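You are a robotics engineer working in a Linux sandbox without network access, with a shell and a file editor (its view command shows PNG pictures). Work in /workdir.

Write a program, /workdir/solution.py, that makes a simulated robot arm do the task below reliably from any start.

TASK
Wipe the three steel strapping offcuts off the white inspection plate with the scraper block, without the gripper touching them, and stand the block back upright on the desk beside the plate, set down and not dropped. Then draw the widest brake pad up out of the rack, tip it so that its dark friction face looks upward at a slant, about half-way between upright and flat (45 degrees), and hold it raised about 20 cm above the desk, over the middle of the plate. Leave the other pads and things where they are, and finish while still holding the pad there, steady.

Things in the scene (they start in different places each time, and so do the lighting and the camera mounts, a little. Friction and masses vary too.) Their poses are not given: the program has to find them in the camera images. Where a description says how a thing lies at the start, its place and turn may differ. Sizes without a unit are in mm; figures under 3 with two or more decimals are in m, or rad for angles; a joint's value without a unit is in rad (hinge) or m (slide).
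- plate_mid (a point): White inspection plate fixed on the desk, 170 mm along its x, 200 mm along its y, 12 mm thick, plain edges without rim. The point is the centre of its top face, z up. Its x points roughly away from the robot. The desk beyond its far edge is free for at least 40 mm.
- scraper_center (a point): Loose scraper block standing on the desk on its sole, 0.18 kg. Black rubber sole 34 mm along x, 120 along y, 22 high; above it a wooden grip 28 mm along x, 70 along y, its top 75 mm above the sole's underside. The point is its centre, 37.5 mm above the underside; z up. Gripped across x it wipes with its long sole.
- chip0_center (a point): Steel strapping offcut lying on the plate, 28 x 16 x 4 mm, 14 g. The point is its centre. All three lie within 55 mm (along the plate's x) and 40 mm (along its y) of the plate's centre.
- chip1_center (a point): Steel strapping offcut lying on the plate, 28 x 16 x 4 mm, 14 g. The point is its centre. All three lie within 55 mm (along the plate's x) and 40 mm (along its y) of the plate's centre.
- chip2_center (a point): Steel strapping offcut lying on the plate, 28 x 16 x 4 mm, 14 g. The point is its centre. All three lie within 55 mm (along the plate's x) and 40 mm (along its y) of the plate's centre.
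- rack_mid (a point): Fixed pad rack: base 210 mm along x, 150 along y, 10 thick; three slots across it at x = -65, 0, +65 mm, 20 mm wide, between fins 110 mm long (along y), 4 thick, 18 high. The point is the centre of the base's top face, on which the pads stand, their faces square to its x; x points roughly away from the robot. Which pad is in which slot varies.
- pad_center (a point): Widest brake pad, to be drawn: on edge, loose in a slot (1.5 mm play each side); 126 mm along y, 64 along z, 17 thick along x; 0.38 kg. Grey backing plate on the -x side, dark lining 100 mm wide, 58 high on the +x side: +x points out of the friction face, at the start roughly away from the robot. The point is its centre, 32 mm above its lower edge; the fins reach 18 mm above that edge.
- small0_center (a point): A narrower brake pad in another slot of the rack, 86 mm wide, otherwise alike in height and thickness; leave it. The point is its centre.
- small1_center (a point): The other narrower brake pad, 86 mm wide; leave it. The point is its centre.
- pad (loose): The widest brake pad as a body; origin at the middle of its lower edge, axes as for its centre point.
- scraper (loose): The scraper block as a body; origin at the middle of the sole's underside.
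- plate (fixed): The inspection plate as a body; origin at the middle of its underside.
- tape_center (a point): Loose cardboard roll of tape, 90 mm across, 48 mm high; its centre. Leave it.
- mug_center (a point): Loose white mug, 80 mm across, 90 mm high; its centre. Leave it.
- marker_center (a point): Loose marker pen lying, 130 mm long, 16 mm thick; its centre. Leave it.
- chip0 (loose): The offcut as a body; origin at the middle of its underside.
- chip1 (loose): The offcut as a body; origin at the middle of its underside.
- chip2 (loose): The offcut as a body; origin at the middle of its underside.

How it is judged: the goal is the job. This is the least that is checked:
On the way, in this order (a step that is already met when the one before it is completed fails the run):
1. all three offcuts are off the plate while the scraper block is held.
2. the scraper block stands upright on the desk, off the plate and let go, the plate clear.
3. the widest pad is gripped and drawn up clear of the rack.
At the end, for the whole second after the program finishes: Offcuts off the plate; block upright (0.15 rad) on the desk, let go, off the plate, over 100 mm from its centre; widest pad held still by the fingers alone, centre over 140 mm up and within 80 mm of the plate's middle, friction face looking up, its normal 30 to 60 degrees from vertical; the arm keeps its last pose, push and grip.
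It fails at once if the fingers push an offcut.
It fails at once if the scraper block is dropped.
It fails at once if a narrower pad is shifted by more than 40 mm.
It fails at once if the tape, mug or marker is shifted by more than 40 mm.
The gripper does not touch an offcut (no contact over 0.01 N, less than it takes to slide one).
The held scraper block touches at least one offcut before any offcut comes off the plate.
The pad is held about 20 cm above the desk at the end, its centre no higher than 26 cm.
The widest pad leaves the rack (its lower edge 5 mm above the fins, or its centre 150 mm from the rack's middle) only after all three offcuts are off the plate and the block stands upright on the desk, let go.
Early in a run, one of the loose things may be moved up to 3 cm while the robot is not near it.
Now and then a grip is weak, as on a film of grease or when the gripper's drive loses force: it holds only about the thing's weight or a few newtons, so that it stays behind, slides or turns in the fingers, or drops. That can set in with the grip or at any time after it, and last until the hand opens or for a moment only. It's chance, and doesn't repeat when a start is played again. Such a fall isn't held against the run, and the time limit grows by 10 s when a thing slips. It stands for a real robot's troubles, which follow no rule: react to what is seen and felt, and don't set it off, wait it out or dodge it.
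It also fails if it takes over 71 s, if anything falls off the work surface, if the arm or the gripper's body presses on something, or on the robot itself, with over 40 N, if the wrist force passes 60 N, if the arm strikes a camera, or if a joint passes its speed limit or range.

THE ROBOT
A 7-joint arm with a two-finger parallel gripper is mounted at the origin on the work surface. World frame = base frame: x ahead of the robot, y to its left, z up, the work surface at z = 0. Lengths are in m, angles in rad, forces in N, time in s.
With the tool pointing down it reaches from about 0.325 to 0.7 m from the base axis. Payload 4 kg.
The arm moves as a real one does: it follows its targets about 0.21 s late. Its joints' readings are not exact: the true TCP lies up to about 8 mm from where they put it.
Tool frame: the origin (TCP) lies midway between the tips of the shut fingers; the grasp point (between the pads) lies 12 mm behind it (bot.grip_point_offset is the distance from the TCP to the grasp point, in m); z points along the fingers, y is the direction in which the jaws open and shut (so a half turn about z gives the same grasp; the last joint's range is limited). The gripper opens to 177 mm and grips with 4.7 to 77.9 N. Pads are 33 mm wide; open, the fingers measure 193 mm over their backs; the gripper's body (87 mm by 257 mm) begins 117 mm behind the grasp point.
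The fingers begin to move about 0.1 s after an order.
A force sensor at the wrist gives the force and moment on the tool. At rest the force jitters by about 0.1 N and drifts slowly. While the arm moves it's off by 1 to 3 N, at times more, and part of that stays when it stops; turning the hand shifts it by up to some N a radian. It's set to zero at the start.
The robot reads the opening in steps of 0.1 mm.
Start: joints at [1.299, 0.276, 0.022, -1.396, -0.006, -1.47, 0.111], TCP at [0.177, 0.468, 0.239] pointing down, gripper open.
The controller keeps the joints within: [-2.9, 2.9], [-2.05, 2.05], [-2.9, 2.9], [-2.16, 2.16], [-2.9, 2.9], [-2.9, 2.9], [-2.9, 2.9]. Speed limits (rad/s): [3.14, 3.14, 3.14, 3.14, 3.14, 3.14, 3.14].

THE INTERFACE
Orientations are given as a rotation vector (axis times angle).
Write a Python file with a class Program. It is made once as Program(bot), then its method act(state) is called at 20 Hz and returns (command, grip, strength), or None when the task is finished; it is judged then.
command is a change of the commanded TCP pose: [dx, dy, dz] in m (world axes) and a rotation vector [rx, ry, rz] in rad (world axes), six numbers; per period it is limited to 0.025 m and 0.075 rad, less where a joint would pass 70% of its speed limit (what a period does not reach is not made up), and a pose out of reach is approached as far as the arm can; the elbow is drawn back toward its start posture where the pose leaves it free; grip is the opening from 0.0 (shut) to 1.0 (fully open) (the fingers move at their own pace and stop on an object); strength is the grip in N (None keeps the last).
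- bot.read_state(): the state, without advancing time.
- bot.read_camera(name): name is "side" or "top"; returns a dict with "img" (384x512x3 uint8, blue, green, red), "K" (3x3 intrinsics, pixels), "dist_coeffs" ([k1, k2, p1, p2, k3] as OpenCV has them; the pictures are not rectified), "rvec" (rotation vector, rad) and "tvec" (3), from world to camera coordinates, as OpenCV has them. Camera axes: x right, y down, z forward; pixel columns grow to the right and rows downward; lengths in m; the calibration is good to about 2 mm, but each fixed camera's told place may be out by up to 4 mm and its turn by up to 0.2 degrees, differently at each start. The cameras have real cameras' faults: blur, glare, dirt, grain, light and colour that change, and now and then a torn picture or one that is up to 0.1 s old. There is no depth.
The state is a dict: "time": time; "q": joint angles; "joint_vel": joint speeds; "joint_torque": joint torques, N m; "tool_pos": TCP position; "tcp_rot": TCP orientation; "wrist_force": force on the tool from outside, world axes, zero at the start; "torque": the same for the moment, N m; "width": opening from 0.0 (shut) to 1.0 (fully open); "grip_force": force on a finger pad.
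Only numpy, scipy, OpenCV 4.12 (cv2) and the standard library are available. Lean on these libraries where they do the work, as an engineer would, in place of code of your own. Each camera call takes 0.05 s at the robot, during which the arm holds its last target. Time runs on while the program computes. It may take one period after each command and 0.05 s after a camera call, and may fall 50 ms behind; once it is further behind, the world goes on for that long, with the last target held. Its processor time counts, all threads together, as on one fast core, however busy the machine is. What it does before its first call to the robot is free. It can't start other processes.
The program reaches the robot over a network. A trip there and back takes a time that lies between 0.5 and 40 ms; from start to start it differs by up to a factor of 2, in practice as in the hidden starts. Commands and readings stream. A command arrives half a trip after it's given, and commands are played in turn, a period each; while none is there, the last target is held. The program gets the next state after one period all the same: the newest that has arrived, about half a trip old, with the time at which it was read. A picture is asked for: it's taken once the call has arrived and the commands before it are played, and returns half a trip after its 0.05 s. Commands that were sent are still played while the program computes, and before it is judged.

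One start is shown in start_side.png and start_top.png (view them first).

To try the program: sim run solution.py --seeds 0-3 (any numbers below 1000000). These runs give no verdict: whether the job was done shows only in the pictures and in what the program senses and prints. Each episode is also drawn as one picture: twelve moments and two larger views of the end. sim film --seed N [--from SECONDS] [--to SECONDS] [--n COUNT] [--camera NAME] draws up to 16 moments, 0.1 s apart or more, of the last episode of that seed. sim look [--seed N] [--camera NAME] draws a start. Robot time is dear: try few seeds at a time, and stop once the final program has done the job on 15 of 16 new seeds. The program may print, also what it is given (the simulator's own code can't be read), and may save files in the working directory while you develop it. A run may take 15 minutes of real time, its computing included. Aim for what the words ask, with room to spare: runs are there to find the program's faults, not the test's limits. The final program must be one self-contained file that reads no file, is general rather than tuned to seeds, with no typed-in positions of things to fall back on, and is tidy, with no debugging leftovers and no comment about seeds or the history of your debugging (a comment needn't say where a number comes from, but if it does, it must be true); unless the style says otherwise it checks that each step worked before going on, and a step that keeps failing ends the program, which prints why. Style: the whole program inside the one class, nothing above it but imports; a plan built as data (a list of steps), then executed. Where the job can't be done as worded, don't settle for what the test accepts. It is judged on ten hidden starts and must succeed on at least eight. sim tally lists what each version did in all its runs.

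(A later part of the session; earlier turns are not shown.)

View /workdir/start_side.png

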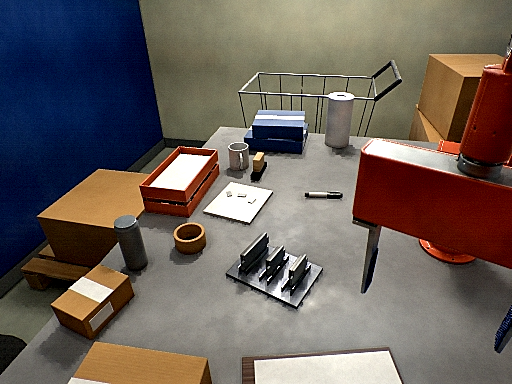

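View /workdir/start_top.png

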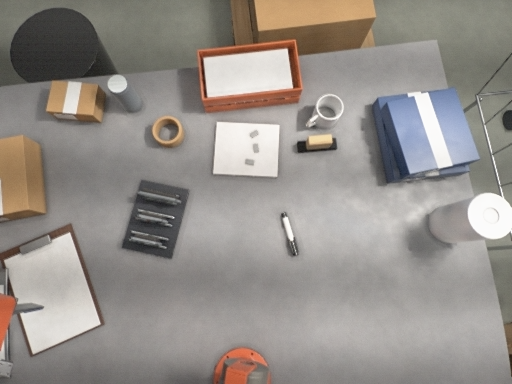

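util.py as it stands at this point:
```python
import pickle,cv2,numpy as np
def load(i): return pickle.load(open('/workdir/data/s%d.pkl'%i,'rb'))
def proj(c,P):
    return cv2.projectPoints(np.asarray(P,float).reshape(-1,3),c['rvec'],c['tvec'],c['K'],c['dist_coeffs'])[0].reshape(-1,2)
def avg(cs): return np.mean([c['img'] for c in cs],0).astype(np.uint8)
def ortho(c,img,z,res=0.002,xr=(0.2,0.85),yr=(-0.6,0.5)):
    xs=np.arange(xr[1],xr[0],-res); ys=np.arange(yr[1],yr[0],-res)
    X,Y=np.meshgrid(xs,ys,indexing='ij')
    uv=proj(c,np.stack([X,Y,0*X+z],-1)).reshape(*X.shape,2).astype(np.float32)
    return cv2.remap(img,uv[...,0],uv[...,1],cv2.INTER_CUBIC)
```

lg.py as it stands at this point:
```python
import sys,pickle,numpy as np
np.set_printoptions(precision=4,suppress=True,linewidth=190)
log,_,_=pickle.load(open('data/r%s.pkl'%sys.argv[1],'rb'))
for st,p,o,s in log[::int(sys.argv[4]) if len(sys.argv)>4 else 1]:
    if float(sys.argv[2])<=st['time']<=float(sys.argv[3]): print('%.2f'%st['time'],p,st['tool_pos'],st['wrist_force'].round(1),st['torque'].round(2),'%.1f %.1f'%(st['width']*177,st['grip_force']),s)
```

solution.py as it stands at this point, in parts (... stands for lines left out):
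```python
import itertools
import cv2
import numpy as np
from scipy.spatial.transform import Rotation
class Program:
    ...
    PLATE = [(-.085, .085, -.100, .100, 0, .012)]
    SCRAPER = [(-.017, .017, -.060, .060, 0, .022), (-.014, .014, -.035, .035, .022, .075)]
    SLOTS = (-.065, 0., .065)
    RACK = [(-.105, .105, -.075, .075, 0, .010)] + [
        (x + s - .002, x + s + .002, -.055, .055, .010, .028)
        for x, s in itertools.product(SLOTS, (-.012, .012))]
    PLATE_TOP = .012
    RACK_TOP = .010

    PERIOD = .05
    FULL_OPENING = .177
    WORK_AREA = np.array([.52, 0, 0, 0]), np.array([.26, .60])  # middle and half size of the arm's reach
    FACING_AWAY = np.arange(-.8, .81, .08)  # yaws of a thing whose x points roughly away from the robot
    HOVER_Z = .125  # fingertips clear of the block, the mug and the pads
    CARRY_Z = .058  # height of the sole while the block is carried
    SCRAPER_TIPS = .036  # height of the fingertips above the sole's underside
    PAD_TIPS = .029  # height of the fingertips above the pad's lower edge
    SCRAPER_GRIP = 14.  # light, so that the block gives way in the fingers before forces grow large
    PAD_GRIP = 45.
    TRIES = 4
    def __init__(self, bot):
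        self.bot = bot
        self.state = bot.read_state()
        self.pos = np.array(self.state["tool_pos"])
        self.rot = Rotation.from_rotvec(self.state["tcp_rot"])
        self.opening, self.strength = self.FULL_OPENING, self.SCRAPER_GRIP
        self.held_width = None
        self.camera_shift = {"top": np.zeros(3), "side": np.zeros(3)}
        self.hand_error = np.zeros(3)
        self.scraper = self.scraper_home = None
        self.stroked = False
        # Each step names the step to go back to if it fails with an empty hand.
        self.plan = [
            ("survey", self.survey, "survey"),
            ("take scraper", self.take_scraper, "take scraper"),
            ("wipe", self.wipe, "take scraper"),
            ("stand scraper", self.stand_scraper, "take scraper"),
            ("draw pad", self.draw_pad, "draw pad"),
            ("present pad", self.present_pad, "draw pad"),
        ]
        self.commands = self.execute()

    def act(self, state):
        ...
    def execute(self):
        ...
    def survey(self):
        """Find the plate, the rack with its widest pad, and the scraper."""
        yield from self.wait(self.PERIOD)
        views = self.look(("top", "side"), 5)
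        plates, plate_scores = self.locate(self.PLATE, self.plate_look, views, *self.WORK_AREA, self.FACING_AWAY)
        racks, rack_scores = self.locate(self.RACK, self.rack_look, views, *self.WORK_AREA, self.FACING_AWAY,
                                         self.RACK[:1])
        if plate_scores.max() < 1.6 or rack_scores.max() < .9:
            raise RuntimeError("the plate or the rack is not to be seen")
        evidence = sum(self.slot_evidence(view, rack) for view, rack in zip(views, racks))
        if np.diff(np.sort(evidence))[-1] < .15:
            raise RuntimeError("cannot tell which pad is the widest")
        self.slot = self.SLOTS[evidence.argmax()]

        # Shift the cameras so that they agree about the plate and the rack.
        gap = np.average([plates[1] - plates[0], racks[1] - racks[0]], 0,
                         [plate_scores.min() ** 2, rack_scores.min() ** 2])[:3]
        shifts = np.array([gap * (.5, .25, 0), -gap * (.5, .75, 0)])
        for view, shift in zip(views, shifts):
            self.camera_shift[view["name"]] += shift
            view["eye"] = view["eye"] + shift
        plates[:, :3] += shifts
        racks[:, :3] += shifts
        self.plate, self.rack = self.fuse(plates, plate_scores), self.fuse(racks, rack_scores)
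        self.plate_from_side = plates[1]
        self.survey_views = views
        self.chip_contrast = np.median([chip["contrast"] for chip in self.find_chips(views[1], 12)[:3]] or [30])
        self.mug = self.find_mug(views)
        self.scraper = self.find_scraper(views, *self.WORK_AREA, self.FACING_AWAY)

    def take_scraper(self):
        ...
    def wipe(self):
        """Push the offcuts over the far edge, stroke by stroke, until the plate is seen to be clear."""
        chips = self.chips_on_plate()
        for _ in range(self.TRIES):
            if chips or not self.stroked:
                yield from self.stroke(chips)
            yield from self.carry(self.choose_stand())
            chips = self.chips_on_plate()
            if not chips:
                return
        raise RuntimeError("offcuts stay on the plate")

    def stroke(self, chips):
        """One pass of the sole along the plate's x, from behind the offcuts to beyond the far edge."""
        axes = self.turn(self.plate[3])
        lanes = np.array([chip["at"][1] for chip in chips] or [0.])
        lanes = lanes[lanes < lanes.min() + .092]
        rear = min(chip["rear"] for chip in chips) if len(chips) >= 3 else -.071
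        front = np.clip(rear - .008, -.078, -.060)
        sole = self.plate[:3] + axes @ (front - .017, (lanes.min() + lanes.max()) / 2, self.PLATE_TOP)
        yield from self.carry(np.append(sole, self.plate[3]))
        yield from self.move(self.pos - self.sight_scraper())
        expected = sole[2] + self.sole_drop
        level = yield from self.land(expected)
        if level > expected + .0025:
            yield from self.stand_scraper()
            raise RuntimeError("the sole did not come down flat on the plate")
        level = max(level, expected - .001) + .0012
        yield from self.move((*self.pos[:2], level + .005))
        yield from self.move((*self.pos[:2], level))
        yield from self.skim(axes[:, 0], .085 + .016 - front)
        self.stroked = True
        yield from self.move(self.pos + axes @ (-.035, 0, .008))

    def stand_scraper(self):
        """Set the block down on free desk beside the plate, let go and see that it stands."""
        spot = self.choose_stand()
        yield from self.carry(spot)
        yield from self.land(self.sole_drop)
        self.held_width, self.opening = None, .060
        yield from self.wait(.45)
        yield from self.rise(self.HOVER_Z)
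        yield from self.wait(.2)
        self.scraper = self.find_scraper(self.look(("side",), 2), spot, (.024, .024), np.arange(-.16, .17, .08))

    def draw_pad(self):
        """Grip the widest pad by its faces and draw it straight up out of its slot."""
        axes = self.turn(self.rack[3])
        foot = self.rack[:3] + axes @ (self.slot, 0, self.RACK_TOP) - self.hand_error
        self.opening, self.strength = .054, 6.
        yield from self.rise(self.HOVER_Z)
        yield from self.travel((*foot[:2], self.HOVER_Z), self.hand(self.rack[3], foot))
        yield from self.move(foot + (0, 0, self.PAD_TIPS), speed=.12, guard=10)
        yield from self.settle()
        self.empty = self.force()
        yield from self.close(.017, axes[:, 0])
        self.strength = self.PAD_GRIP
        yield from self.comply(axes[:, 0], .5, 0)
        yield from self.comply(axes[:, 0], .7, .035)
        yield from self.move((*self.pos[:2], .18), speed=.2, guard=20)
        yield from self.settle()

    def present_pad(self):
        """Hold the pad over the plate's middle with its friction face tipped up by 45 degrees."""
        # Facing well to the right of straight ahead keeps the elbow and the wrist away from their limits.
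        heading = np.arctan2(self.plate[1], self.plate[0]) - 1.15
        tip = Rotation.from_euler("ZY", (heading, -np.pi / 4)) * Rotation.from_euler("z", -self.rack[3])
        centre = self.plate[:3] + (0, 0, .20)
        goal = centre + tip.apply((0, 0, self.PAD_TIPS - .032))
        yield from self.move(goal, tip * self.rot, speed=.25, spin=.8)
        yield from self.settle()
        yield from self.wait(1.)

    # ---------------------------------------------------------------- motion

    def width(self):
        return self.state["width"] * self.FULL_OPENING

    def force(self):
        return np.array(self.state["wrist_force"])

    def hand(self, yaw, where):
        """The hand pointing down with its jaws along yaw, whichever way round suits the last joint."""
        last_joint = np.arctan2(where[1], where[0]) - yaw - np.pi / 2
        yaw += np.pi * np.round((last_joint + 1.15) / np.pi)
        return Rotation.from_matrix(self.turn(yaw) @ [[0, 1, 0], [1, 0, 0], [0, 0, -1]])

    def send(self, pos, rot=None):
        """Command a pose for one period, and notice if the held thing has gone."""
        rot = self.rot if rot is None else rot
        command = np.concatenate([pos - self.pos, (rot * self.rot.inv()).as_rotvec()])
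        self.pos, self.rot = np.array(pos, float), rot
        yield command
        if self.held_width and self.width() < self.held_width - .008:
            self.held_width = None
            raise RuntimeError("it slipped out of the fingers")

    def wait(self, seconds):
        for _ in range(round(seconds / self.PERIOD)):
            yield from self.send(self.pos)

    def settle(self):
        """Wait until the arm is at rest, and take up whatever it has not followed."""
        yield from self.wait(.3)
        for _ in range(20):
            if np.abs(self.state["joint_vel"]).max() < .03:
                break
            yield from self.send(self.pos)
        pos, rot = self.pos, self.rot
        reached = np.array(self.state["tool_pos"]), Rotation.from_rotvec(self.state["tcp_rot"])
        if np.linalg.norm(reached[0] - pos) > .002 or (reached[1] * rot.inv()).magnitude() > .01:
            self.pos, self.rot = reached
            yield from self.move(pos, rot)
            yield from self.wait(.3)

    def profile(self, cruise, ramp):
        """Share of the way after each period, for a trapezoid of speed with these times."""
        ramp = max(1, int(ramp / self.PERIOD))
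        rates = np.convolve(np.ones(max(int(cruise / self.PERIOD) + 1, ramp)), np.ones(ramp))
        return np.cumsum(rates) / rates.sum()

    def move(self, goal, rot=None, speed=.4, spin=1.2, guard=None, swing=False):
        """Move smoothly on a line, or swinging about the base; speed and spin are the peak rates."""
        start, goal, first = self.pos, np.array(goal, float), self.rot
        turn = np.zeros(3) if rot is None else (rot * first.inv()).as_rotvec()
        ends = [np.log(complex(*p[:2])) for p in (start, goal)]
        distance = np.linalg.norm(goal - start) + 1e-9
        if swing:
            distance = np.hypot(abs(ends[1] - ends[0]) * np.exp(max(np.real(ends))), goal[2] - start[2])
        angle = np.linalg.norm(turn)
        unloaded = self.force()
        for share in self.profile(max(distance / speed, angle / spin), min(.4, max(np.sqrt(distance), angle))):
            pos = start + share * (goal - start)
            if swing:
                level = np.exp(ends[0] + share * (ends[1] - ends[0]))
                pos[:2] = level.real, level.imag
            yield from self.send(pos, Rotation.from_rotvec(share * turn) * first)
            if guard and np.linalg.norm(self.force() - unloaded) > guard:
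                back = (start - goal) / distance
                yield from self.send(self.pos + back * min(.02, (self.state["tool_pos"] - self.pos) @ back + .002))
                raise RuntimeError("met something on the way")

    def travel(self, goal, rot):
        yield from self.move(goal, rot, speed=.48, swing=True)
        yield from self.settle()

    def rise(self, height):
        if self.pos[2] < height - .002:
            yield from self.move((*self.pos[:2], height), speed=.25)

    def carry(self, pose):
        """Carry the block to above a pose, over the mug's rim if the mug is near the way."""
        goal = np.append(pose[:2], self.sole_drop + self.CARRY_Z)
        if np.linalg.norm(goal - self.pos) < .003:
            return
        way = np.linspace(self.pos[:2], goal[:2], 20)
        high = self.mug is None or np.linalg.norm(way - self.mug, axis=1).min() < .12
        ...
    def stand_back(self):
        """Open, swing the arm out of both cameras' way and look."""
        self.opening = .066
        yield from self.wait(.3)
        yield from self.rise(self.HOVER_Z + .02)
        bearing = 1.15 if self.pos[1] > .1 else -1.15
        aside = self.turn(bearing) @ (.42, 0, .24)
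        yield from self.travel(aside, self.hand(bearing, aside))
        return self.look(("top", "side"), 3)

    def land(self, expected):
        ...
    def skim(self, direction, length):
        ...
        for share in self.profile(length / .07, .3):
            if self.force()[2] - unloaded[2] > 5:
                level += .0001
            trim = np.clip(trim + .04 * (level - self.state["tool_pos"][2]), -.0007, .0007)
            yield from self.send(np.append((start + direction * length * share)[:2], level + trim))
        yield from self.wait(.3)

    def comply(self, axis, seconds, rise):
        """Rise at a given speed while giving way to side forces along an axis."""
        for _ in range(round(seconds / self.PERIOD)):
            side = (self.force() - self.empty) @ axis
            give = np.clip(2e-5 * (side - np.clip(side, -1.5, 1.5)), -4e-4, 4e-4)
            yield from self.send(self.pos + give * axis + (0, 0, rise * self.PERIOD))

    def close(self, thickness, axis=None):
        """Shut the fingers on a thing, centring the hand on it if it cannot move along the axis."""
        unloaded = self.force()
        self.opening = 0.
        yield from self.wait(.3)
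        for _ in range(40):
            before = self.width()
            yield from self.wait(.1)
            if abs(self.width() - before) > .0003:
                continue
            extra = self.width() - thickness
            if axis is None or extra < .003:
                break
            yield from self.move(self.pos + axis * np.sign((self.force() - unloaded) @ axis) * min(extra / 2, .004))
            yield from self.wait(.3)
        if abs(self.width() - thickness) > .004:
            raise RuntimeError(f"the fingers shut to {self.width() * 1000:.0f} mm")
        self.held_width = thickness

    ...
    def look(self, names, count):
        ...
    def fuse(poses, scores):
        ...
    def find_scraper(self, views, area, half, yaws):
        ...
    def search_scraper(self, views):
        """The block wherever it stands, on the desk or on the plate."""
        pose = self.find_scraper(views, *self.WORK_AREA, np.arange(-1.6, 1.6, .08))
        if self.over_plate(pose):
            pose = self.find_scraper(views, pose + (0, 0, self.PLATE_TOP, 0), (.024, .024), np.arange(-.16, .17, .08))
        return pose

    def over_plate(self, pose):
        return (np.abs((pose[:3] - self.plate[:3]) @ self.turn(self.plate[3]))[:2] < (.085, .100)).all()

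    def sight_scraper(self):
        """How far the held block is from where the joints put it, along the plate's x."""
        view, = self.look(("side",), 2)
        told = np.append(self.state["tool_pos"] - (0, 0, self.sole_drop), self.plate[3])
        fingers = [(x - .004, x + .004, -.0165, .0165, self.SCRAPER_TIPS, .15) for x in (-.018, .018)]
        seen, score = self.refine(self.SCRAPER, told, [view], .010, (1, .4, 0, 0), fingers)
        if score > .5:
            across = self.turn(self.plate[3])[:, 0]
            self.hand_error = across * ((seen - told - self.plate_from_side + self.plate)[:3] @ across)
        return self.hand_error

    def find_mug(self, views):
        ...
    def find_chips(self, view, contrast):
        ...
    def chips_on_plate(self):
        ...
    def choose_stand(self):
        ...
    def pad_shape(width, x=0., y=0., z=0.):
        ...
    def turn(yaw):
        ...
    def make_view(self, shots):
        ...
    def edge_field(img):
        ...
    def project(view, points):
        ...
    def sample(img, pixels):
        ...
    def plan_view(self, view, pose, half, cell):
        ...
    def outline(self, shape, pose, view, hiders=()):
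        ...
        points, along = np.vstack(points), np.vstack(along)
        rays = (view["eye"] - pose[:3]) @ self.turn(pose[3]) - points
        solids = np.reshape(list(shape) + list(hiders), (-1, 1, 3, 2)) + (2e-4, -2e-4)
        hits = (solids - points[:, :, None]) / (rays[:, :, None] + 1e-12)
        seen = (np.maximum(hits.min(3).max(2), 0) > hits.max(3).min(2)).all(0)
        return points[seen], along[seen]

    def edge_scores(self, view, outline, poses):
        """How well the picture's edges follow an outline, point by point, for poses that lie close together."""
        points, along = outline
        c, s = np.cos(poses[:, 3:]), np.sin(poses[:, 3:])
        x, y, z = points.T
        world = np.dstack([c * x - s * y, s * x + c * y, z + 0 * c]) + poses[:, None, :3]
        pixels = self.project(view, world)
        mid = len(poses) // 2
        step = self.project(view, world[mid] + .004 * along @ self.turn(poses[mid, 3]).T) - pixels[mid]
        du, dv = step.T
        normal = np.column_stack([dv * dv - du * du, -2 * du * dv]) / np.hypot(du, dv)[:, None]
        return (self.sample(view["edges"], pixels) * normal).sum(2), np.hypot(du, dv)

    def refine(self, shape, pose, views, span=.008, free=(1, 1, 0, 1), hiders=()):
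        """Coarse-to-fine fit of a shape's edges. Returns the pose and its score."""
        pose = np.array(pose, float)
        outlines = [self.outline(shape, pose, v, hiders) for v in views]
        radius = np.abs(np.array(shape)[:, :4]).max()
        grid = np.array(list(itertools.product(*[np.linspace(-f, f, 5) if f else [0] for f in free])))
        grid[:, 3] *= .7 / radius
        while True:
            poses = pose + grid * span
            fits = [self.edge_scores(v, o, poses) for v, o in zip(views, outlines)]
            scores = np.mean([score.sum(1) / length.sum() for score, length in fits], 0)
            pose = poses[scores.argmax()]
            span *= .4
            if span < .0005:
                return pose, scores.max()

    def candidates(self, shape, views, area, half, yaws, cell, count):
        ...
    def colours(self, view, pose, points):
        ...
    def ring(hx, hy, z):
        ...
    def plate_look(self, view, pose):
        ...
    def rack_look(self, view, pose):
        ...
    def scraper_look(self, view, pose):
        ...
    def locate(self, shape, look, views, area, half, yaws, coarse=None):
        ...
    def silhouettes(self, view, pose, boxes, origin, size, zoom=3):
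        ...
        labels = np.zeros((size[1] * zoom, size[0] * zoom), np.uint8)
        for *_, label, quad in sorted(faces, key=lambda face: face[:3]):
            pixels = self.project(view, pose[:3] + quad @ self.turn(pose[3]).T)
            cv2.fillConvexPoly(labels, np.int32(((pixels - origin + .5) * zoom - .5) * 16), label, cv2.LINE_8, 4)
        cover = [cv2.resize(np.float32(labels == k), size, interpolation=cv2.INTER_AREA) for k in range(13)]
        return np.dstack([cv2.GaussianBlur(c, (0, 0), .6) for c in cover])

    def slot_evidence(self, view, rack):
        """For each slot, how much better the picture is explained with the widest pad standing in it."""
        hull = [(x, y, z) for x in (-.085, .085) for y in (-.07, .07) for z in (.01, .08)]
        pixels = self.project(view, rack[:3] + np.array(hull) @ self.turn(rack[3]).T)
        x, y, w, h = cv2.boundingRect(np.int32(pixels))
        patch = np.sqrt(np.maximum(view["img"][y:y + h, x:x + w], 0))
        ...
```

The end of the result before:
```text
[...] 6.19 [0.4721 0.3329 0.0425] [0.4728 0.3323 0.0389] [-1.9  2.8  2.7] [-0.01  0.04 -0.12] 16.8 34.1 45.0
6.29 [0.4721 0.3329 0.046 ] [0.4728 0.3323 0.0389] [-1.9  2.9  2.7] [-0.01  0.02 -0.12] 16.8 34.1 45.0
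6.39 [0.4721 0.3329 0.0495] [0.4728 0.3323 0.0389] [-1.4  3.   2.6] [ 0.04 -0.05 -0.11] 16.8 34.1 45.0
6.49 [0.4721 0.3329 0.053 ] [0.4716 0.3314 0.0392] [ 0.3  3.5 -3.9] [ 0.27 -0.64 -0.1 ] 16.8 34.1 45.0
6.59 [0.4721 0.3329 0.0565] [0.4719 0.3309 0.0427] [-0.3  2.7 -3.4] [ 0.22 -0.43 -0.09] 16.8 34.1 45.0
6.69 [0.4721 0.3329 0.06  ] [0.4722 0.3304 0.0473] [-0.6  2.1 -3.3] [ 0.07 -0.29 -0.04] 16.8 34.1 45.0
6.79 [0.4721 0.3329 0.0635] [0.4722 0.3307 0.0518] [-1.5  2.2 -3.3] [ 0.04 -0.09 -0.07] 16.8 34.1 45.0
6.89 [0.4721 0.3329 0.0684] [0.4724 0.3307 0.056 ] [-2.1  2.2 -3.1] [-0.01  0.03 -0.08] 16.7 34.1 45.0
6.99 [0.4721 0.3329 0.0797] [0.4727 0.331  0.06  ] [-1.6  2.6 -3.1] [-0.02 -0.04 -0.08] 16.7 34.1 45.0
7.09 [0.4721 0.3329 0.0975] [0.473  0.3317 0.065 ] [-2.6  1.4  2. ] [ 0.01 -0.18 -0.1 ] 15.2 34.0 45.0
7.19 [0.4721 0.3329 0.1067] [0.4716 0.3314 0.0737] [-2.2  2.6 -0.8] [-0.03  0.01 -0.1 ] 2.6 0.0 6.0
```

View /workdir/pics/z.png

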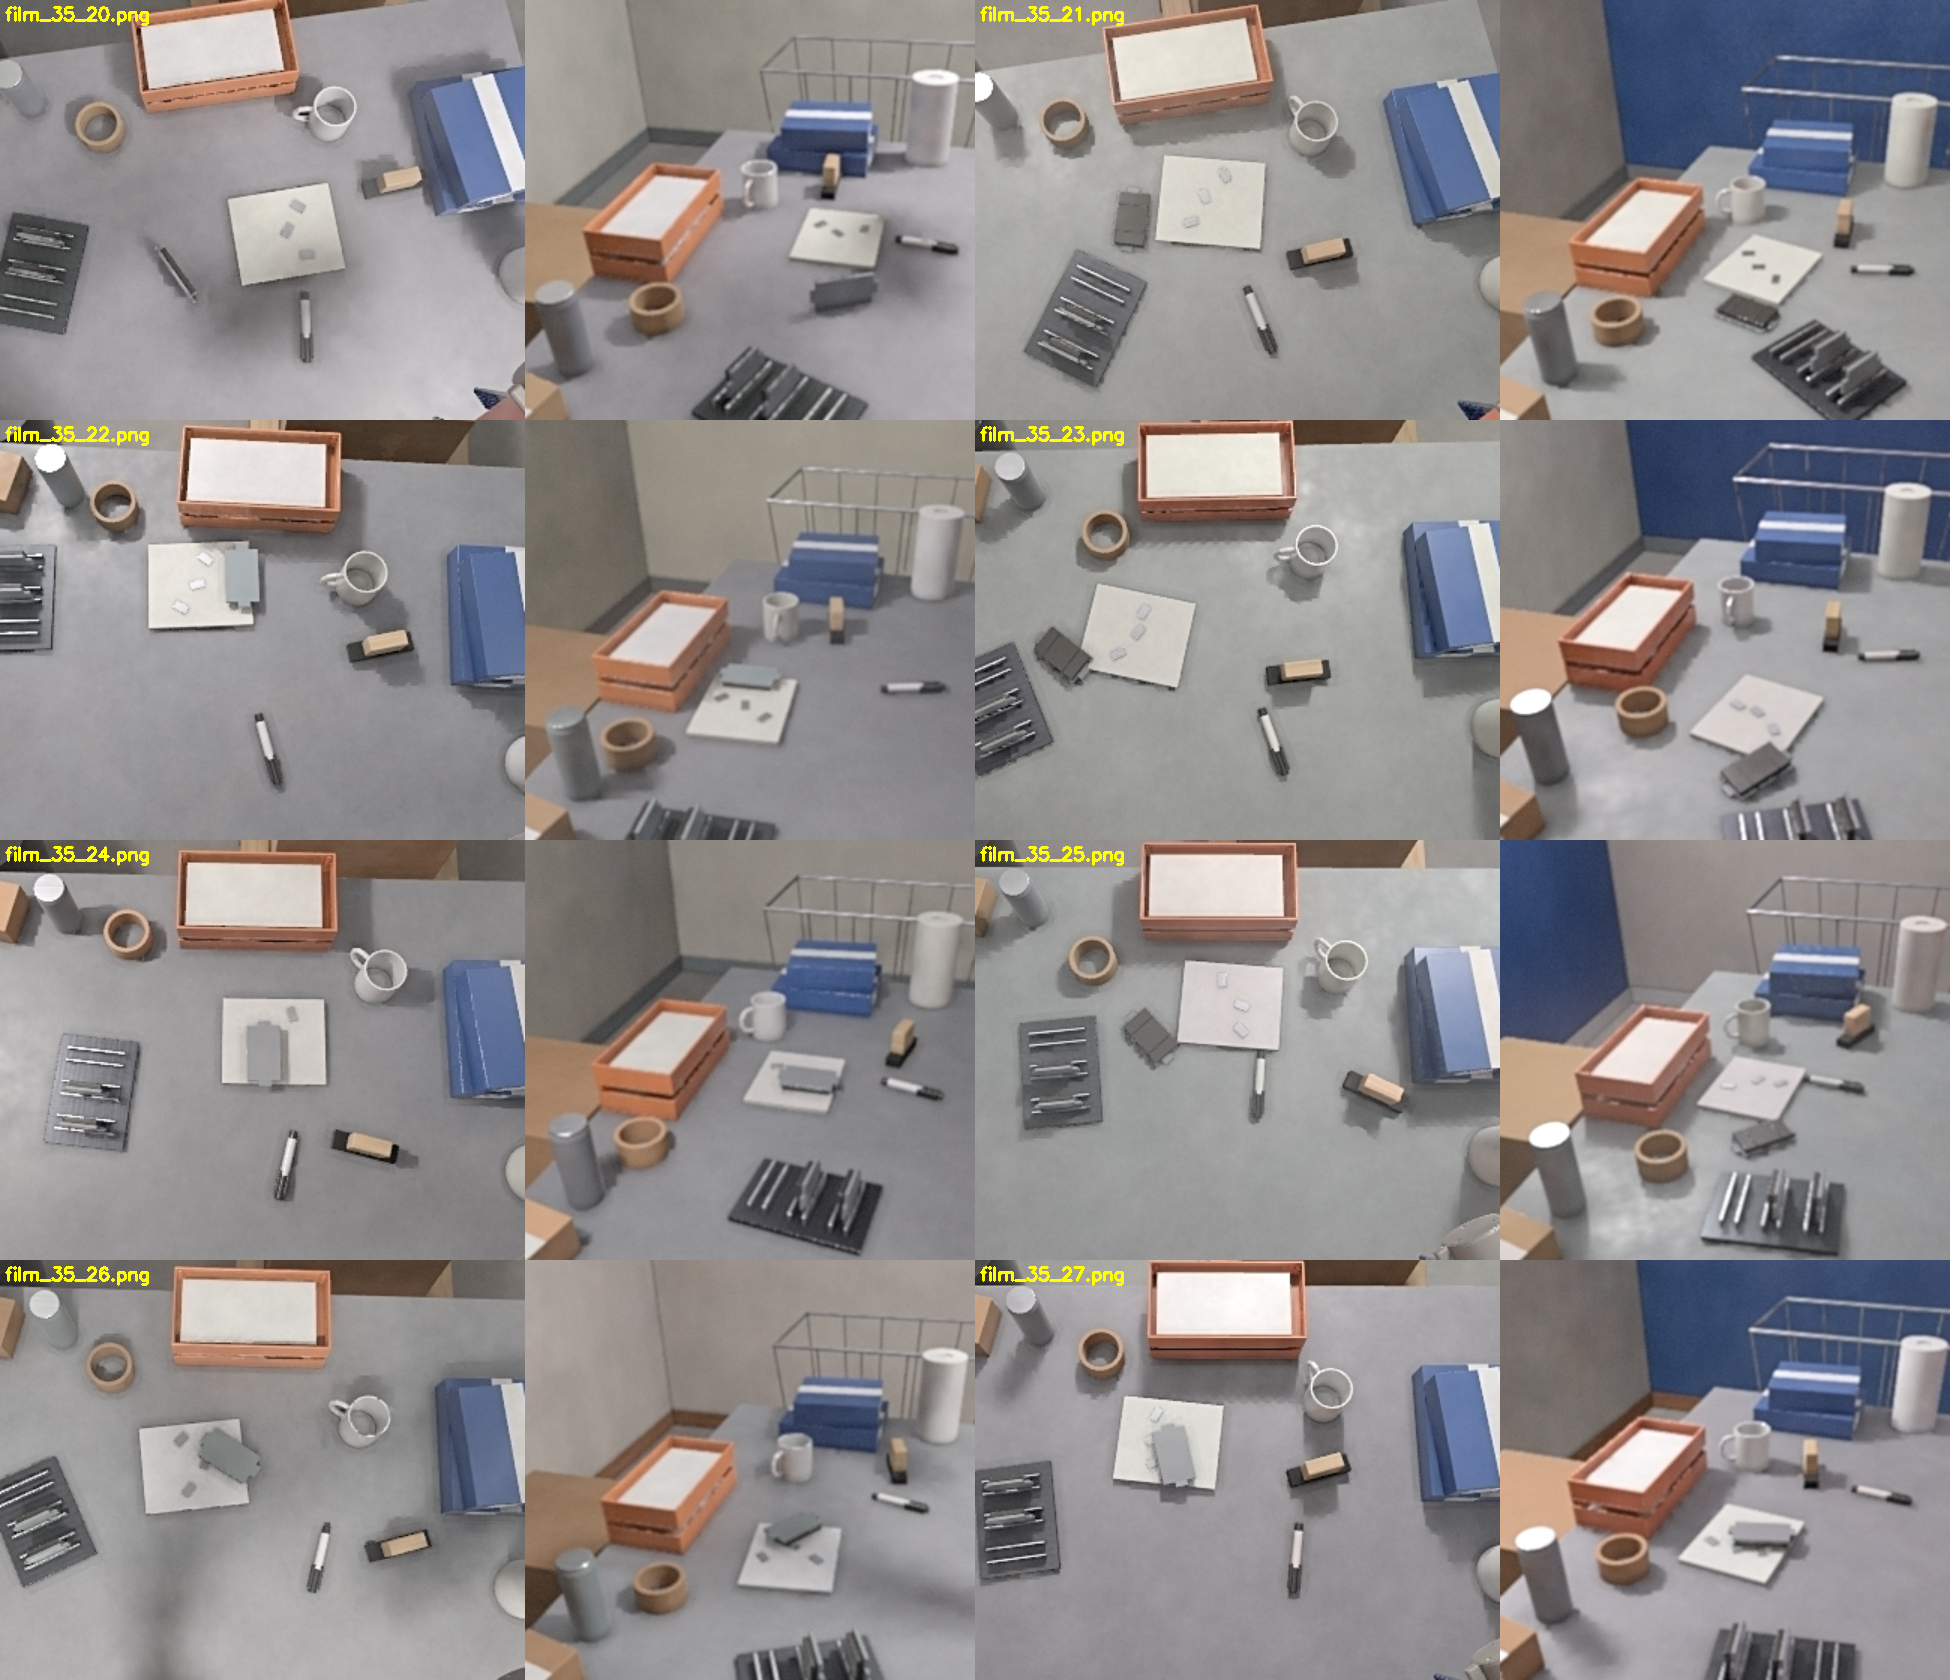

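```bash
cd /workdir; cat > e2.py <<'E'
exec(open('ed.py').read())
rep('''    PERIOD = .05
''','''    PERIOD = .05
    SHOULDER, UPPER_ARM, FOREARM, WRIST = .234, .449, .375, .389
''')
rep('''        self.stroked = False
''','''        self.pad = self.lost_at = None
        self.stroked = self.edge_blocked = False
''')
rep('''        evidence = sum(self.slot_evidence(view, rack) for view, rack in zip(views, racks))
''','''        layouts = [self.rack_layout(slot, 0) for slot in self.SLOTS]
        evidence = sum(self.layout_evidence(view, rack, layouts) for view, rack in zip(views, racks))
''')
rep('''        self.survey_views = views
''','''        self.survey_views = views
        self.pad = "edge", self.in_slot(0)
''')
rep('''            if chips or not self.stroked:
                yield from self.stroke(chips)
''','''            if chips or not self.stroked:
                yield from self.stroke(chips)
''')
func('stroke','''
    def stroke(self, chips):
        """One pass of the sole along the plate's x, from behind the offcuts to beyond the far edge."""
        lanes = np.array([chip["at"][1] for chip in chips] or [0.])
        lanes = lanes[lanes < lanes.min() + .092]
        lane = (lanes.min() + lanes.max()) / 2
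        rear = min(chip["rear"] for chip in chips) if len(chips) >= 3 or self.stroked else -.071
        front = np.clip(rear - .007, -.078, -.048)
        yield from self.carry(np.append(self.on_plate(front - .017, lane), self.plate[3]))
        self.sight_scraper()
        if front < -.049 and (self.edge_blocked or self.behind_plate(front - .034, lane)):
            # The sole's heel would come down on something: lean the block and first make room on the plate.
            yield from self.push(front, -.040, lane, .35)
            yield from self.move(self.pos + self.turn(self.plate[3]) @ (-.008, 0, .016))
            front = -.048
        yield from self.push(front, .085 + .016, lane, 0.)
        self.stroked = True
        yield from self.move(self.pos + self.turn(self.plate[3]) @ (-.035, 0, .008))

    def push(self, start, end, lane, lean):
        """Feel for the plate with the sole's front edge at x = start, then skim it along to x = end."""
        axes = self.turn(self.plate[3])
        tip = Rotation.from_rotvec(axes[:, 1] * lean)
        down = self.on_plate(start, lane) + tip.apply(axes @ (-.017, 0, self.sole_drop)) - self.hand_error
        above = np.append(down[:2], np.clip(self.pos[2], down[2] + .014, down[2] + .046))
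        yield from self.move(above, tip * self.hand(self.plate[3], self.plate), spin=.6)
        if lean or above[2] < down[2] + .03:
            yield from self.settle()
        level = yield from self.land(down[2])
        if level > down[2] + .003:
            yield from self.rise(self.sole_drop + self.CARRY_Z)
            yield from self.stand_scraper()
            self.edge_blocked = self.sagged < .0025
            raise RuntimeError("something is in the sole's way" if self.edge_blocked else "the block has slid")
        level = max(level, down[2] - .001) + .0013
        yield from self.move((*self.pos[:2], level + .005))
        yield from self.wait(.1)
        yield from self.move((*self.pos[:2], level))
        yield from self.skim(axes[:, 0], end - start)
''')
rep('''        yield from self.land(self.sole_drop)
''','''        self.sagged = (yield from self.land(self.sole_drop)) - self.sole_drop
''')
func('draw_pad','''
    def draw_pad(self):
        """Grip the widest pad and draw it straight up: out of its slot, or from where it has fallen."""
        if self.pad is None:
            self.pad = self.search_pad((yield from self.stand_back()))
        (rest, pose), self.pad = self.pad, None
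        grasp = self.choose_grasp(rest, pose)
        tips, jaws = grasp["tips"] - self.hand_error, grasp["rot"].apply((0, 1, 0))
        self.opening, self.strength = grasp["width"] + .037, 6.
        yield from self.rise(self.HOVER_Z)
        yield from self.travel((*tips[:2], self.HOVER_Z), grasp["rot"])
        if rest == "edge":
            yield from self.move(tips, speed=.12, guard=10)
        else:
            yield from self.move(tips + (0, 0, .025), speed=.12, guard=10)
            yield from self.move(tips, speed=.02, guard=6)
        yield from self.settle()
        unloaded = self.force()
        yield from self.close(grasp["width"], jaws)
        self.strength = self.PAD_GRIP
        self.face, self.pad_centre = grasp["face"], grasp["centre"]

        self.pad = rest, pose  # where it is if it stays behind
        seat = self.pos
        yield from self.comply(jaws, unloaded, .5, 0)
        yield from self.check_grip(seat)
        yield from self.comply(jaws, unloaded, .9, .035)
        yield from self.check_grip(seat)
        yield from self.move(self.pos + (0, 0, .025), speed=.15, guard=20)
        self.pad = None
        yield from self.move((*self.pos[:2], .18), speed=.25)
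        yield from self.wait(.3)

    def check_grip(self, seat):
        """If the fingers have lost force, put the pad back while that is still easy."""
        if self.state["grip_force"] < .85 * self.strength:
            yield from self.move(seat, speed=.04, guard=10)
            yield from self.wait(.2)
            self.held_width = None
            raise RuntimeError("the grip is weak")
''')
func('present_pad','''
    def present_pad(self):
        """Hold the pad over the plate's middle with its friction face tipped up by 45 degrees."""
        _, goal, rot = self.choose_display(self.face, self.pad_centre)
        yield from self.travel(goal, rot, speed=.25, spin=.9)
        if np.linalg.norm(self.state["tool_pos"] - goal) > .015 or self.turned_from(rot) > .08:
            raise RuntimeError("the arm has not reached the pose")
        moments = []
        for _ in range(4):
            yield from self.wait(.1)
            moments.append(np.zeros(3))
            for _ in range(4):
                yield from self.send(self.pos)
                moments[-1] += self.state["torque"] / 4
        if np.ptp(moments[1:], axis=0).max() > .04:
            raise RuntimeError("the pad is not still in the fingers")

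    # ---------------------------------------------------------------- choosing hand poses

    def hand(self, yaw, where):
        """The hand pointing down with its jaws along yaw, whichever way round suits the last joint."""
        last_joint = np.arctan2(where[1], where[0]) - yaw - np.pi / 2
        yaw += np.pi * np.round((last_joint + 1.15) / np.pi)
        return Rotation.from_matrix(self.turn(yaw) @ [[0, 1, 0], [1, 0, 0], [0, 0, -1]])

    def joints(self, pos, rot):
        """Angles of base, shoulder, elbow and wrist for a pose, roughly: with the elbow straight up."""
        wrist = pos - rot.apply((0, 0, self.WRIST)) - (0, 0, self.SHOULDER)
        upper, fore = self.UPPER_ARM, self.FOREARM
        elbow = np.arccos(np.clip((wrist @ wrist - upper ** 2 - fore ** 2) / (2 * upper * fore), -1, 1))
        shoulder = np.arctan2(np.hypot(*wrist[:2]), wrist[2]) - np.angle(upper + fore * np.exp(1j * elbow))
        base = np.arctan2(wrist[1], wrist[0])
        forearm = Rotation.from_euler("ZY", (base, shoulder + elbow))
        return np.array([base, shoulder, elbow,
                         *(forearm.inv() * rot * Rotation.from_euler("z", np.pi)).as_euler("ZYZ")])

    def tool_poses(self, joints):
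        """The inverse of joints(), for rows of angles."""
        upper = Rotation.from_euler("ZY", joints[:, :2])
        forearm = upper * Rotation.from_euler("y", joints[:, 2:3])
        rots = forearm * Rotation.from_euler("ZYZ", joints[:, 3:] + (0, 0, np.pi))
        links = upper.apply((0, 0, self.UPPER_ARM)) + forearm.apply((0, 0, self.FOREARM))
        return links + rots.apply((0, 0, self.WRIST)) + (0, 0, self.SHOULDER), rots

    def ease(self, pos, rot):
        """How far a pose keeps the joints from their limits and from stretching out, in rad."""
        _, _, elbow, roll, bend, last = self.joints(pos, rot)
        return min(2 * (2.12 - elbow), elbow - .4, 2.7 - abs(roll), bend - .3, 2.6 - abs(last))

    def choose_display(self, face, centre):
        """The easiest hand pose that shows the pad, given its face's normal and its centre in the hand."""
        slant = np.pi / 4
        across = np.hypot(face[0], face[1]) > .1
        pitch = 3 * slant - np.arccos(face[2]) if across else slant
        ups = [face * (1, 1, 0)] if across else [np.array([0, 1, 0]), np.array([0, -1, 0])]
        options = []
        for side, up in itertools.product((-1.15, -1.5, 1.15, 1.5), ups):
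            heading = np.arctan2(self.plate[1], self.plate[0]) + side
            along, above = Rotation.from_euler("ZY", (heading, -pitch)).apply([(0, 0, -1), (1, 0, 0)])
            rot = Rotation.align_vectors([along, above], [(0, 0, 1), up])[0]
            goal = self.plate[:3] + (0, 0, .20) - rot.apply(centre)
            options.append((min(self.ease(goal, rot), .35) - .01 * abs(side + 1.15), goal, rot))
        return max(options, key=lambda option: option[0])

    def choose_grasp(self, rest, pose):
        """How to take the pad that stands on edge, or lies face up or face down, at a pose."""
        axes = self.turn(pose[3])
        if rest == "edge":
            face, centre = axes[:, 0], pose[:3] + (0, 0, .032)
            ways = [(self.hand(pose[3], pose), self.PAD_TIPS, .017)]
        elif rest == "face up":
            face, centre = (0, 0, 1), pose[:3] + (0, 0, .0085)
            ways = [(self.hand(pose[3] + k * np.pi / 2, pose), .0085, width) for k, width in enumerate((.058, .100))]
        else:
            # Only a slanting hand can turn the face up afterwards.
            face, centre = (0, 0, -1), pose[:3] + (0, 0, .0085)
            ways = [(Rotation.from_euler("ZYZX", (0, 0, 0, 0)) if False else
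                     Rotation.from_euler("ZYZ", (pose[3] + k * np.pi / 2, np.pi - .7, roll)), .0135, (.126, .064)[k % 2])
                    for k in range(4) for roll in (0, np.pi)]
        grasps = []
        for rot, height, width in ways:
            tips = pose[:3] + (0, 0, height)
            grasp = {"rot": rot, "tips": tips, "width": width,
                     "face": rot.inv().apply(face), "centre": rot.inv().apply(centre - tips)}
            ease = min(self.ease(tips, rot), self.choose_display(grasp["face"], grasp["centre"])[0])
            fingers = [tips + rot.apply((x, y * (width / 2 + .027), 0)) for x in (-.02, .02) for y in (-1, 1)]
            cramped = rest != "edge" and any(self.floor(point) > pose[2] for point in fingers)
            grasps.append((min(ease, .2) - cramped - width, grasp))
        return max(grasps, key=lambda option: option[0])[1]
'''.replace('''Rotation.from_euler("ZYZX", (0, 0, 0, 0)) if False else
                     ''',''))
i=s.rindex("    def hand(");j=s.index("    def send(");s=s[:i]+'''    def turned_from(self, rot):
        return (Rotation.from_rotvec(self.state["tcp_rot"]) * rot.inv()).magnitude()

'''+s[j:]
rep('''            self.held_width = None
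            raise RuntimeError("it slipped''','''            self.held_width = None
            raise RuntimeError("it slipped''')
func('settle','''
    def settle(self):
        """Wait until the arm is at rest, and take up whatever it has not followed."""
        yield from self.wait(.3)
        for _ in range(20):
            if np.abs(self.state["joint_vel"]).max() < .03:
                break
            yield from self.send(self.pos)
        pos, rot = self.pos, self.rot
        if np.linalg.norm(self.state["tool_pos"] - pos) > .002 or self.turned_from(rot) > .01:
            self.pos, self.rot = np.array(self.state["tool_pos"]), Rotation.from_rotvec(self.state["tcp_rot"])
            yield from self.move(pos, rot)
            yield from self.wait(.3)
''')
func('move','''
    def move(self, goal, rot=None, speed=.4, spin=1.2, guard=None):
        """Move on a straight line; with a guard, back off if the force changes by that much."""
        start, way, first = self.pos, goal - self.pos, self.rot
        turn = np.zeros(3) if rot is None else (rot * first.inv()).as_rotvec()
        distance, angle = np.linalg.norm(way) + 1e-9, np.linalg.norm(turn)
        unloaded = self.force()
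        for share in self.profile(max(distance / speed, angle / spin), min(.4, max(np.sqrt(distance), angle))):
            yield from self.send(start + share * way, Rotation.from_rotvec(share * turn) * first)
            if guard and np.linalg.norm(self.force() - unloaded) > guard:
                back = -way / distance
                yield from self.send(self.pos + back * min(.02, (self.state["tool_pos"] - self.pos) @ back + .002))
                raise RuntimeError("met something on the way")
''')
func('travel','''
    def travel(self, goal, rot, speed=.48, spin=1.3):
        """Move a long way with all joints turning evenly, so that none meets its limit in between."""
        first, last = self.joints(self.pos, self.rot), self.joints(np.array(goal), rot)
        points, rots = self.tool_poses(np.linspace(first, last, 21))
        strides = np.linalg.norm(np.diff(points, axis=0), axis=1)
        cruise = 20 * max(strides.max() / speed, (rots[1:] * rots[:-1].inv()).magnitude().max() / spin)
        shares = self.profile(cruise, min(.4, np.sqrt(cruise)))
        for pos, turned in zip(*self.tool_poses(first + shares[:, None] * (last - first))):
            yield from self.send(pos, turned)
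        yield from self.settle()
''')
rep('''    def comply(self, axis, seconds''','''    def comply(self, axis, unloaded, seconds''')
rep("self.force() - self.empty","self.force() - unloaded")
rep("if abs(self.width() - thickness) > .004:","if not -.004 < self.width() - thickness < .004 + .1 * thickness:")
rep("if axis is None or extra < .003:","if axis is None or extra < .003 + .1 * thickness:")
rep("self.held_width = thickness","self.held_width = self.width()")
rep("self.width() < self.held_width - .008","self.width() < .6 * self.held_width")
rep('''        self.opening = .066
        yield from self.wait(.3)
''','''        self.opening = max(.066, self.width() + .02)
        yield from self.wait(.3)
''')
func('over_plate','''
    def search_pad(self, views):
        """The widest pad after a slip: back in its slot, or else wherever something new has its shape."""
        offsets = np.arange(-.032, .033, .008)
        layouts = [self.rack_layout(self.slot, y) for y in (None, *offsets)]
        evidence = sum(self.layout_evidence(view, self.rack, layouts) for view in views)
        if evidence[1:].max() > evidence[0] + .3:
            return "edge", self.in_slot(offsets[evidence[1:].argmax()])

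        boxes = self.pad_shape(.126)
        shapes = {"edge": boxes,
                  "face up": [(z0 - .032, z1 - .032, y0, y1, x0 + .0085, x1 + .0085)
                              for x0, x1, y0, y1, z0, z1 in boxes],
                  "face down": [(z0 - .032, z1 - .032, y0, y1, .0085 - x1, .0085 - x0)
                                for x0, x1, y0, y1, z0, z1 in boxes]}
        fresh = [dict(view, img=view["img"]) for view in views]
        fits = []
        for rest, shape in shapes.items():
            area = np.append((self.plate[:2] + self.rack[:2]) / 2, (.004, 0))
            for pose in self.candidates(shape[::2], views, area, (.22, .40), np.arange(0, np.pi, .13), .004, 10):
                pose[2] = self.floor(pose, 0)
                if np.linalg.norm(pose[:2] - self.scraper[:2]) < .04:
                    continue
                for half_turn in range(1 + (rest == "edge")):
                    fit, score = self.refine(shape, pose + (0, 0, 0, half_turn * np.pi), views)
                    before = np.mean([self.match(view, self.outline(shape, fit, view), fit[None])
                                      for view in self.survey_views])
                    fits.append((score - .7 * max(before, 0) + self.pad_look(views, rest, fit), rest, fit))
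        score, rest, pose = max(fits, key=lambda fit: fit[0])
        self.fits = fits
        if score < .4:
            raise RuntimeError("the pad is not to be seen")
        return rest, pose

    def pad_look(self, views, rest, pose):
        """A small bonus if the pad is dark where its lining should be, and only there."""
        if rest == "edge":
            lining, backing = (self.colours(views[0], pose, [(x, y, .062) for y in (-.03, -.01, .01, .03)]).mean()
                               for x in (.004, -.006))
            return .1 * np.tanh(3 * (backing - lining) / (backing + lining))
        dark = np.mean([np.median(self.colours(view, pose, self.ring(.018, .035, .017)))
                        / np.median(self.colours(view, self.plate * (1, 1, 0, 1), self.ring(.125, .140, 0)))
                        for view in views])
        return .1 * np.tanh(4 * (.65 - dark)) * (1 if rest == "face up" else -1)

    def in_slot(self, offset):
        return self.rack + np.append(self.turn(self.rack[3]) @ (self.slot, offset, self.RACK_TOP), 0)

    def on_plate(self, x, y):
        return self.plate[:3] + self.turn(self.plate[3]) @ (x, y, self.PLATE_TOP)

    def floor(self, point, offcuts=.045):
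        """Height of what is under a point; the strip the offcuts were pushed onto counts as plate."""
        x, y, _ = (point[:3] - self.plate[:3]) @ self.turn(self.plate[3])
        if -.085 < x < .085 + offcuts and abs(y) < .100:
            return self.PLATE_TOP
        x, y, _ = (point[:3] - self.rack[:3]) @ self.turn(self.rack[3])
        return self.RACK_TOP if abs(x) < .105 and abs(y) < .075 else 0.

    def behind_plate(self, heel, lane):
        """Whether both cameras saw something lying where the sole's heel overhangs the plate's near edge."""
        x = min(heel, -.095)
        steps = []
        for view in self.survey_views:
            strip = np.array([(x + dx, lane + y, .008) for y in np.arange(-.072, .073, .004) for dx in (-.002, .002)])
            grey = self.colours(view, self.plate, strip).reshape(-1, 6).mean(1)
            steps.append(np.abs(grey[4:] - grey[:-4]).max() / np.median(grey))
        self.steps = steps
        return min(steps) > .15
''')
rep("if self.over_plate(pose):","if self.floor(pose, 0) == self.PLATE_TOP:")
rep("        return self.hand_error\n","")
rep('''"""How far the held block is from where the joints put it, along the plate's x."""''','''"""Measure how far the held block is from where the joints put it, along the plate's x."""''')
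func('edge_scores','''
    def match(self, view, outline, poses):
        """How well the picture's edges follow an outline, for poses that lie close together."""
        points, along = outline
        c, s = np.cos(poses[:, 3:]), np.sin(poses[:, 3:])
        x, y, z = points.T
        world = np.dstack([c * x - s * y, s * x + c * y, z + 0 * c]) + poses[:, None, :3]
        pixels = self.project(view, world)
        mid = len(poses) // 2
        du, dv = (self.project(view, world[mid] + .004 * along @ self.turn(poses[mid, 3]).T) - pixels[mid]).T
        length = np.hypot(du, dv)
        normal = np.column_stack([dv * dv - du * du, -2 * du * dv]) / length[:, None]
        return (self.sample(view["edges"], pixels) * normal).sum((1, 2)) / length.sum()
''')
rep('''            fits = [self.edge_scores(v, o, poses) for v, o in zip(views, outlines)]
            scores = np.mean([score.sum(1) / length.sum() for score, length in fits], 0)
''','''            scores = np.mean([self.match(v, o, poses) for v, o in zip(views, outlines)], 0)
''')
func('slot_evidence','''
    def rack_layout(self, wide_slot, offset):
        """Classed boxes of the rack with the widest pad at an offset along a slot, or missing from it."""
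        boxes = [(0, self.RACK[0])] + [(1, fin) for fin in self.RACK[1:]]
        for slot in self.SLOTS:
            if slot != wide_slot:
                boxes += zip((2, 2, 3), self.pad_shape(.086, slot, 0, self.RACK_TOP))
            elif offset is not None:
                boxes += zip((2, 2, 3), self.pad_shape(.126, slot, offset, self.RACK_TOP))
        return boxes

    def layout_evidence(self, view, rack, layouts):
        """How much better each layout explains the picture than the worst, with one colour per class of face."""
        hull = np.array(list(itertools.product((-.085, .085), (-.09, .09), (.01, .08))))
        x, y, w, h = cv2.boundingRect(np.int32(self.project(view, rack[:3] + hull @ self.turn(rack[3]).T)))
        patch = np.sqrt(np.maximum(view["img"][y:y + h, x:x + w], 0))
        covers = [self.silhouettes(view, rack, boxes, (x, y), (w, h)) for boxes in layouts]
        telling = np.ptp(covers, axis=0).max(2) > .25
        used = cv2.dilate(np.uint8(telling), np.ones((3, 3))) > 0
        errors = []
        for cover in covers:
            fit = np.linalg.lstsq(cover[used], patch[used], rcond=1e-3)[0]
            errors.append(np.mean((cover[used] @ fit - patch[used]) ** 2))
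        return np.log(max(errors) / np.array(errors))
''')
rep("        fresh = [dict(view, img=view[\"img\"]) for view in views]\n","")
rep("self.pad = self.lost_at = None","self.pad = None")
save()
E
python3 e2.py
sed -i "s/r=super().sight_scraper(); s.p('sight',r); return r/super().sight_scraper(); s.p('sight',s.hand_error)/; s/^        s.tag=.*/        s.tag='%06d'%int(np.random.default_rng().integers(1e6))/" tail.txt
cat > tv4.py <<'E'
from util import *
from solution import Program
import time,sys,glob
np.set_printoptions(precision=3,suppress=True,linewidth=190)
cv2.setNumThreads(1)
class Bot:
    def __init__(s,st,shots): s.st=st;s.shots=list(shots)
    def read_state(s): return s.st
    def read_camera(s,n): t,m,c=s.shots.pop(0); assert m==n; return c
if __name__=='__main__':
  for tag in sys.argv[1:]:
    log,shots,_=pickle.load(open('data/r%s.pkl'%tag,'rb'))
    P=Program(Bot(log[0][0],shots[:10]+shots[-6:]));list(P.survey())
    print(tag,P.plate,P.behind_plate(-.105,0),np.array(P.steps))
    t=time.process_time();V=P.look(('top','side'),3)
    try: r=P.search_pad(V)
    except RuntimeError as e: print(e);r=None
    print('  ',r,round(time.process_time()-t,2),[(round(f[0],2),f[1],f[2][:2]) for f in sorted(P.fits,key=lambda f:-f[0])[:4]])
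    print('  before',P.search_pad(P.survey_views),P.pad)
    if r:
        g=P.choose_grasp(*r);d=P.choose_display(g['face'],g['centre']);print('  ',g['width'],P.joints(g['tips'],g['rot']),P.joints(*d[1:]),d[2].apply(g['face']))
E
OMP_NUM_THREADS=1 python3 tv4.py 352332 351332 355332 484358 220359 423360 061383
```

```text
352332 [ 0.599 -0.118  0.    -0.248] False [0.035 0.076]
   ('face up', array([0.586, 0.037, 0.   , 1.311])) 1.16 [(np.float64(0.71), 'face up', array([0.586, 0.037])), (np.float64(0.57), 'face up', array([0.578, 0.039])), (np.float64(0.4), 'edge', array([0.572, 0.062])), (np.float64(0.39), 'edge', array([0.592, 0.057]))]
  before ('edge', array([ 0.472,  0.109,  0.01 , -0.599])) ('edge', array([ 0.472,  0.109,  0.01 , -0.599]))
   0.1 [ 0.063  0.639  1.484  0.     1.018 -1.248] [ 0.273  0.5    1.491 -0.82   1.309  0.336] [-0.159  0.689  0.707]
351332 [ 0.66  -0.016  0.     0.092] False [0.028 0.052]
   ('face down', array([ 0.677, -0.098,  0.012,  1.658])) 1.22 [(np.float64(0.72), 'face down', array([ 0.677, -0.098])), (np.float64(0.66), 'face up', array([ 0.677, -0.097])), (np.float64(0.45), 'face up', array([0.532, 0.325])), (np.float64(0.44), 'face up', array([0.571, 0.328]))]
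  before ('edge', array([0.549, 0.334, 0.01 , 0.078])) ('edge', array([0.549, 0.334, 0.01 , 0.078]))
   0.126 [-0.462  1.178  0.615  0.59   1.731  1.002] [ 0.528  1.27   0.876 -1.37   2.019  2.171] [ 0.033 -0.706  0.707]
355332 [ 0.547  0.04   0.    -0.232] False [0.017 0.048]
the pad is not to be seen
   None 1.1 [(np.float64(0.33), 'face up', array([0.457, 0.317])), (np.float64(0.3), 'edge', array([0.378, 0.411])), (np.float64(0.29), 'face up', array([0.445, 0.347])), (np.float64(0.26), 'edge', array([0.362, 0.406]))]
  before ('edge', array([0.469, 0.34 , 0.01 , 0.4  ])) ('edge', array([0.472, 0.333, 0.01 , 0.4  ]))
484358 [ 0.594 -0.156  0.     0.001] False [0.034 0.066]
   ('face down', array([ 0.563, -0.217,  0.012,  1.583])) 1.05 [(np.float64(0.54), 'face down', array([ 0.563, -0.217])), (np.float64(0.53), 'face down', array([ 0.567, -0.134])), (np.float64(0.48), 'face down', array([ 0.56, -0.07])), (np.float64(0.37), 'face down', array([ 0.608, -0.216]))]
  before ('edge', array([ 0.552,  0.183,  0.01 , -0.095])) ('edge', array([ 0.552,  0.183,  0.01 , -0.095]))
   0.126 [-0.691  1.036  0.916  0.517  1.673  0.791] [ 0.331  1.186  1.078 -1.292  2.018  2.305] [-0.13  -0.695  0.707]
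220359 [ 0.643 -0.145  0.    -0.075] True [0.357 1.056]
   ('face up', array([0.57 , 0.021, 0.   , 2.285])) 1.13 [(np.float64(0.54), 'face up', array([0.57 , 0.021])), (np.float64(0.28), 'face down', array([ 0.589, -0.096])), (np.float64(0.24), 'edge', array([0.794, 0.423])), (np.float64(0.23), 'face down', array([ 0.583, -0.183]))]
  before ('edge', array([0.568, 0.202, 0.01 , 0.109])) ('edge', array([0.569, 0.194, 0.01 , 0.109]))
   0.058 [ 0.037  0.608  1.542  0.     0.992 -0.678] [ 0.209  0.591  1.338 -0.816  1.327  0.266] [-0.14   0.693  0.707]
423360 [ 0.572 -0.013  0.     0.126] False [0.031 0.   ]
   ('edge', array([0.476, 0.006, 0.   , 3.242])) 1.26 [(np.float64(0.45), 'edge', array([0.476, 0.006])), (np.float64(0.44), 'edge', array([0.476, 0.005])), (np.float64(0.43), 'edge', array([ 0.479, -0.021])), (np.float64(0.39), 'edge', array([0.491, 0.001]))]
  before ('edge', array([0.517, 0.306, 0.01 , 0.457])) ('edge', array([0.517, 0.306, 0.01 , 0.457]))
   0.017 [ 0.012  0.408  1.817  0.     0.917 -1.659] [-0.519  0.434  1.602  0.822  1.297 -0.388] [0.304 0.639 0.707]
061383 [ 0.607 -0.009  0.    -0.103] False [0.029 0.123]
   ('face up', array([0.366, 0.292, 0.01 , 0.105])) 1.23 [(np.float64(0.43), 'face up', array([0.366, 0.292])), (np.float64(0.41), 'face up', array([0.41 , 0.269])), (np.float64(0.41), 'face up', array([0.41, 0.27])), (np.float64(0.4), 'face up', array([0.371, 0.264]))]
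  before ('edge', array([0.388, 0.28 , 0.01 , 0.141])) ('edge', array([0.389, 0.272, 0.01 , 0.141]))
   0.058 [ 0.673  0.41   1.849  0.     0.882 -1.003] [ 0.455  0.495  1.5   -0.82   1.309  0.34 ] [-0.279  0.65   0.707]
```

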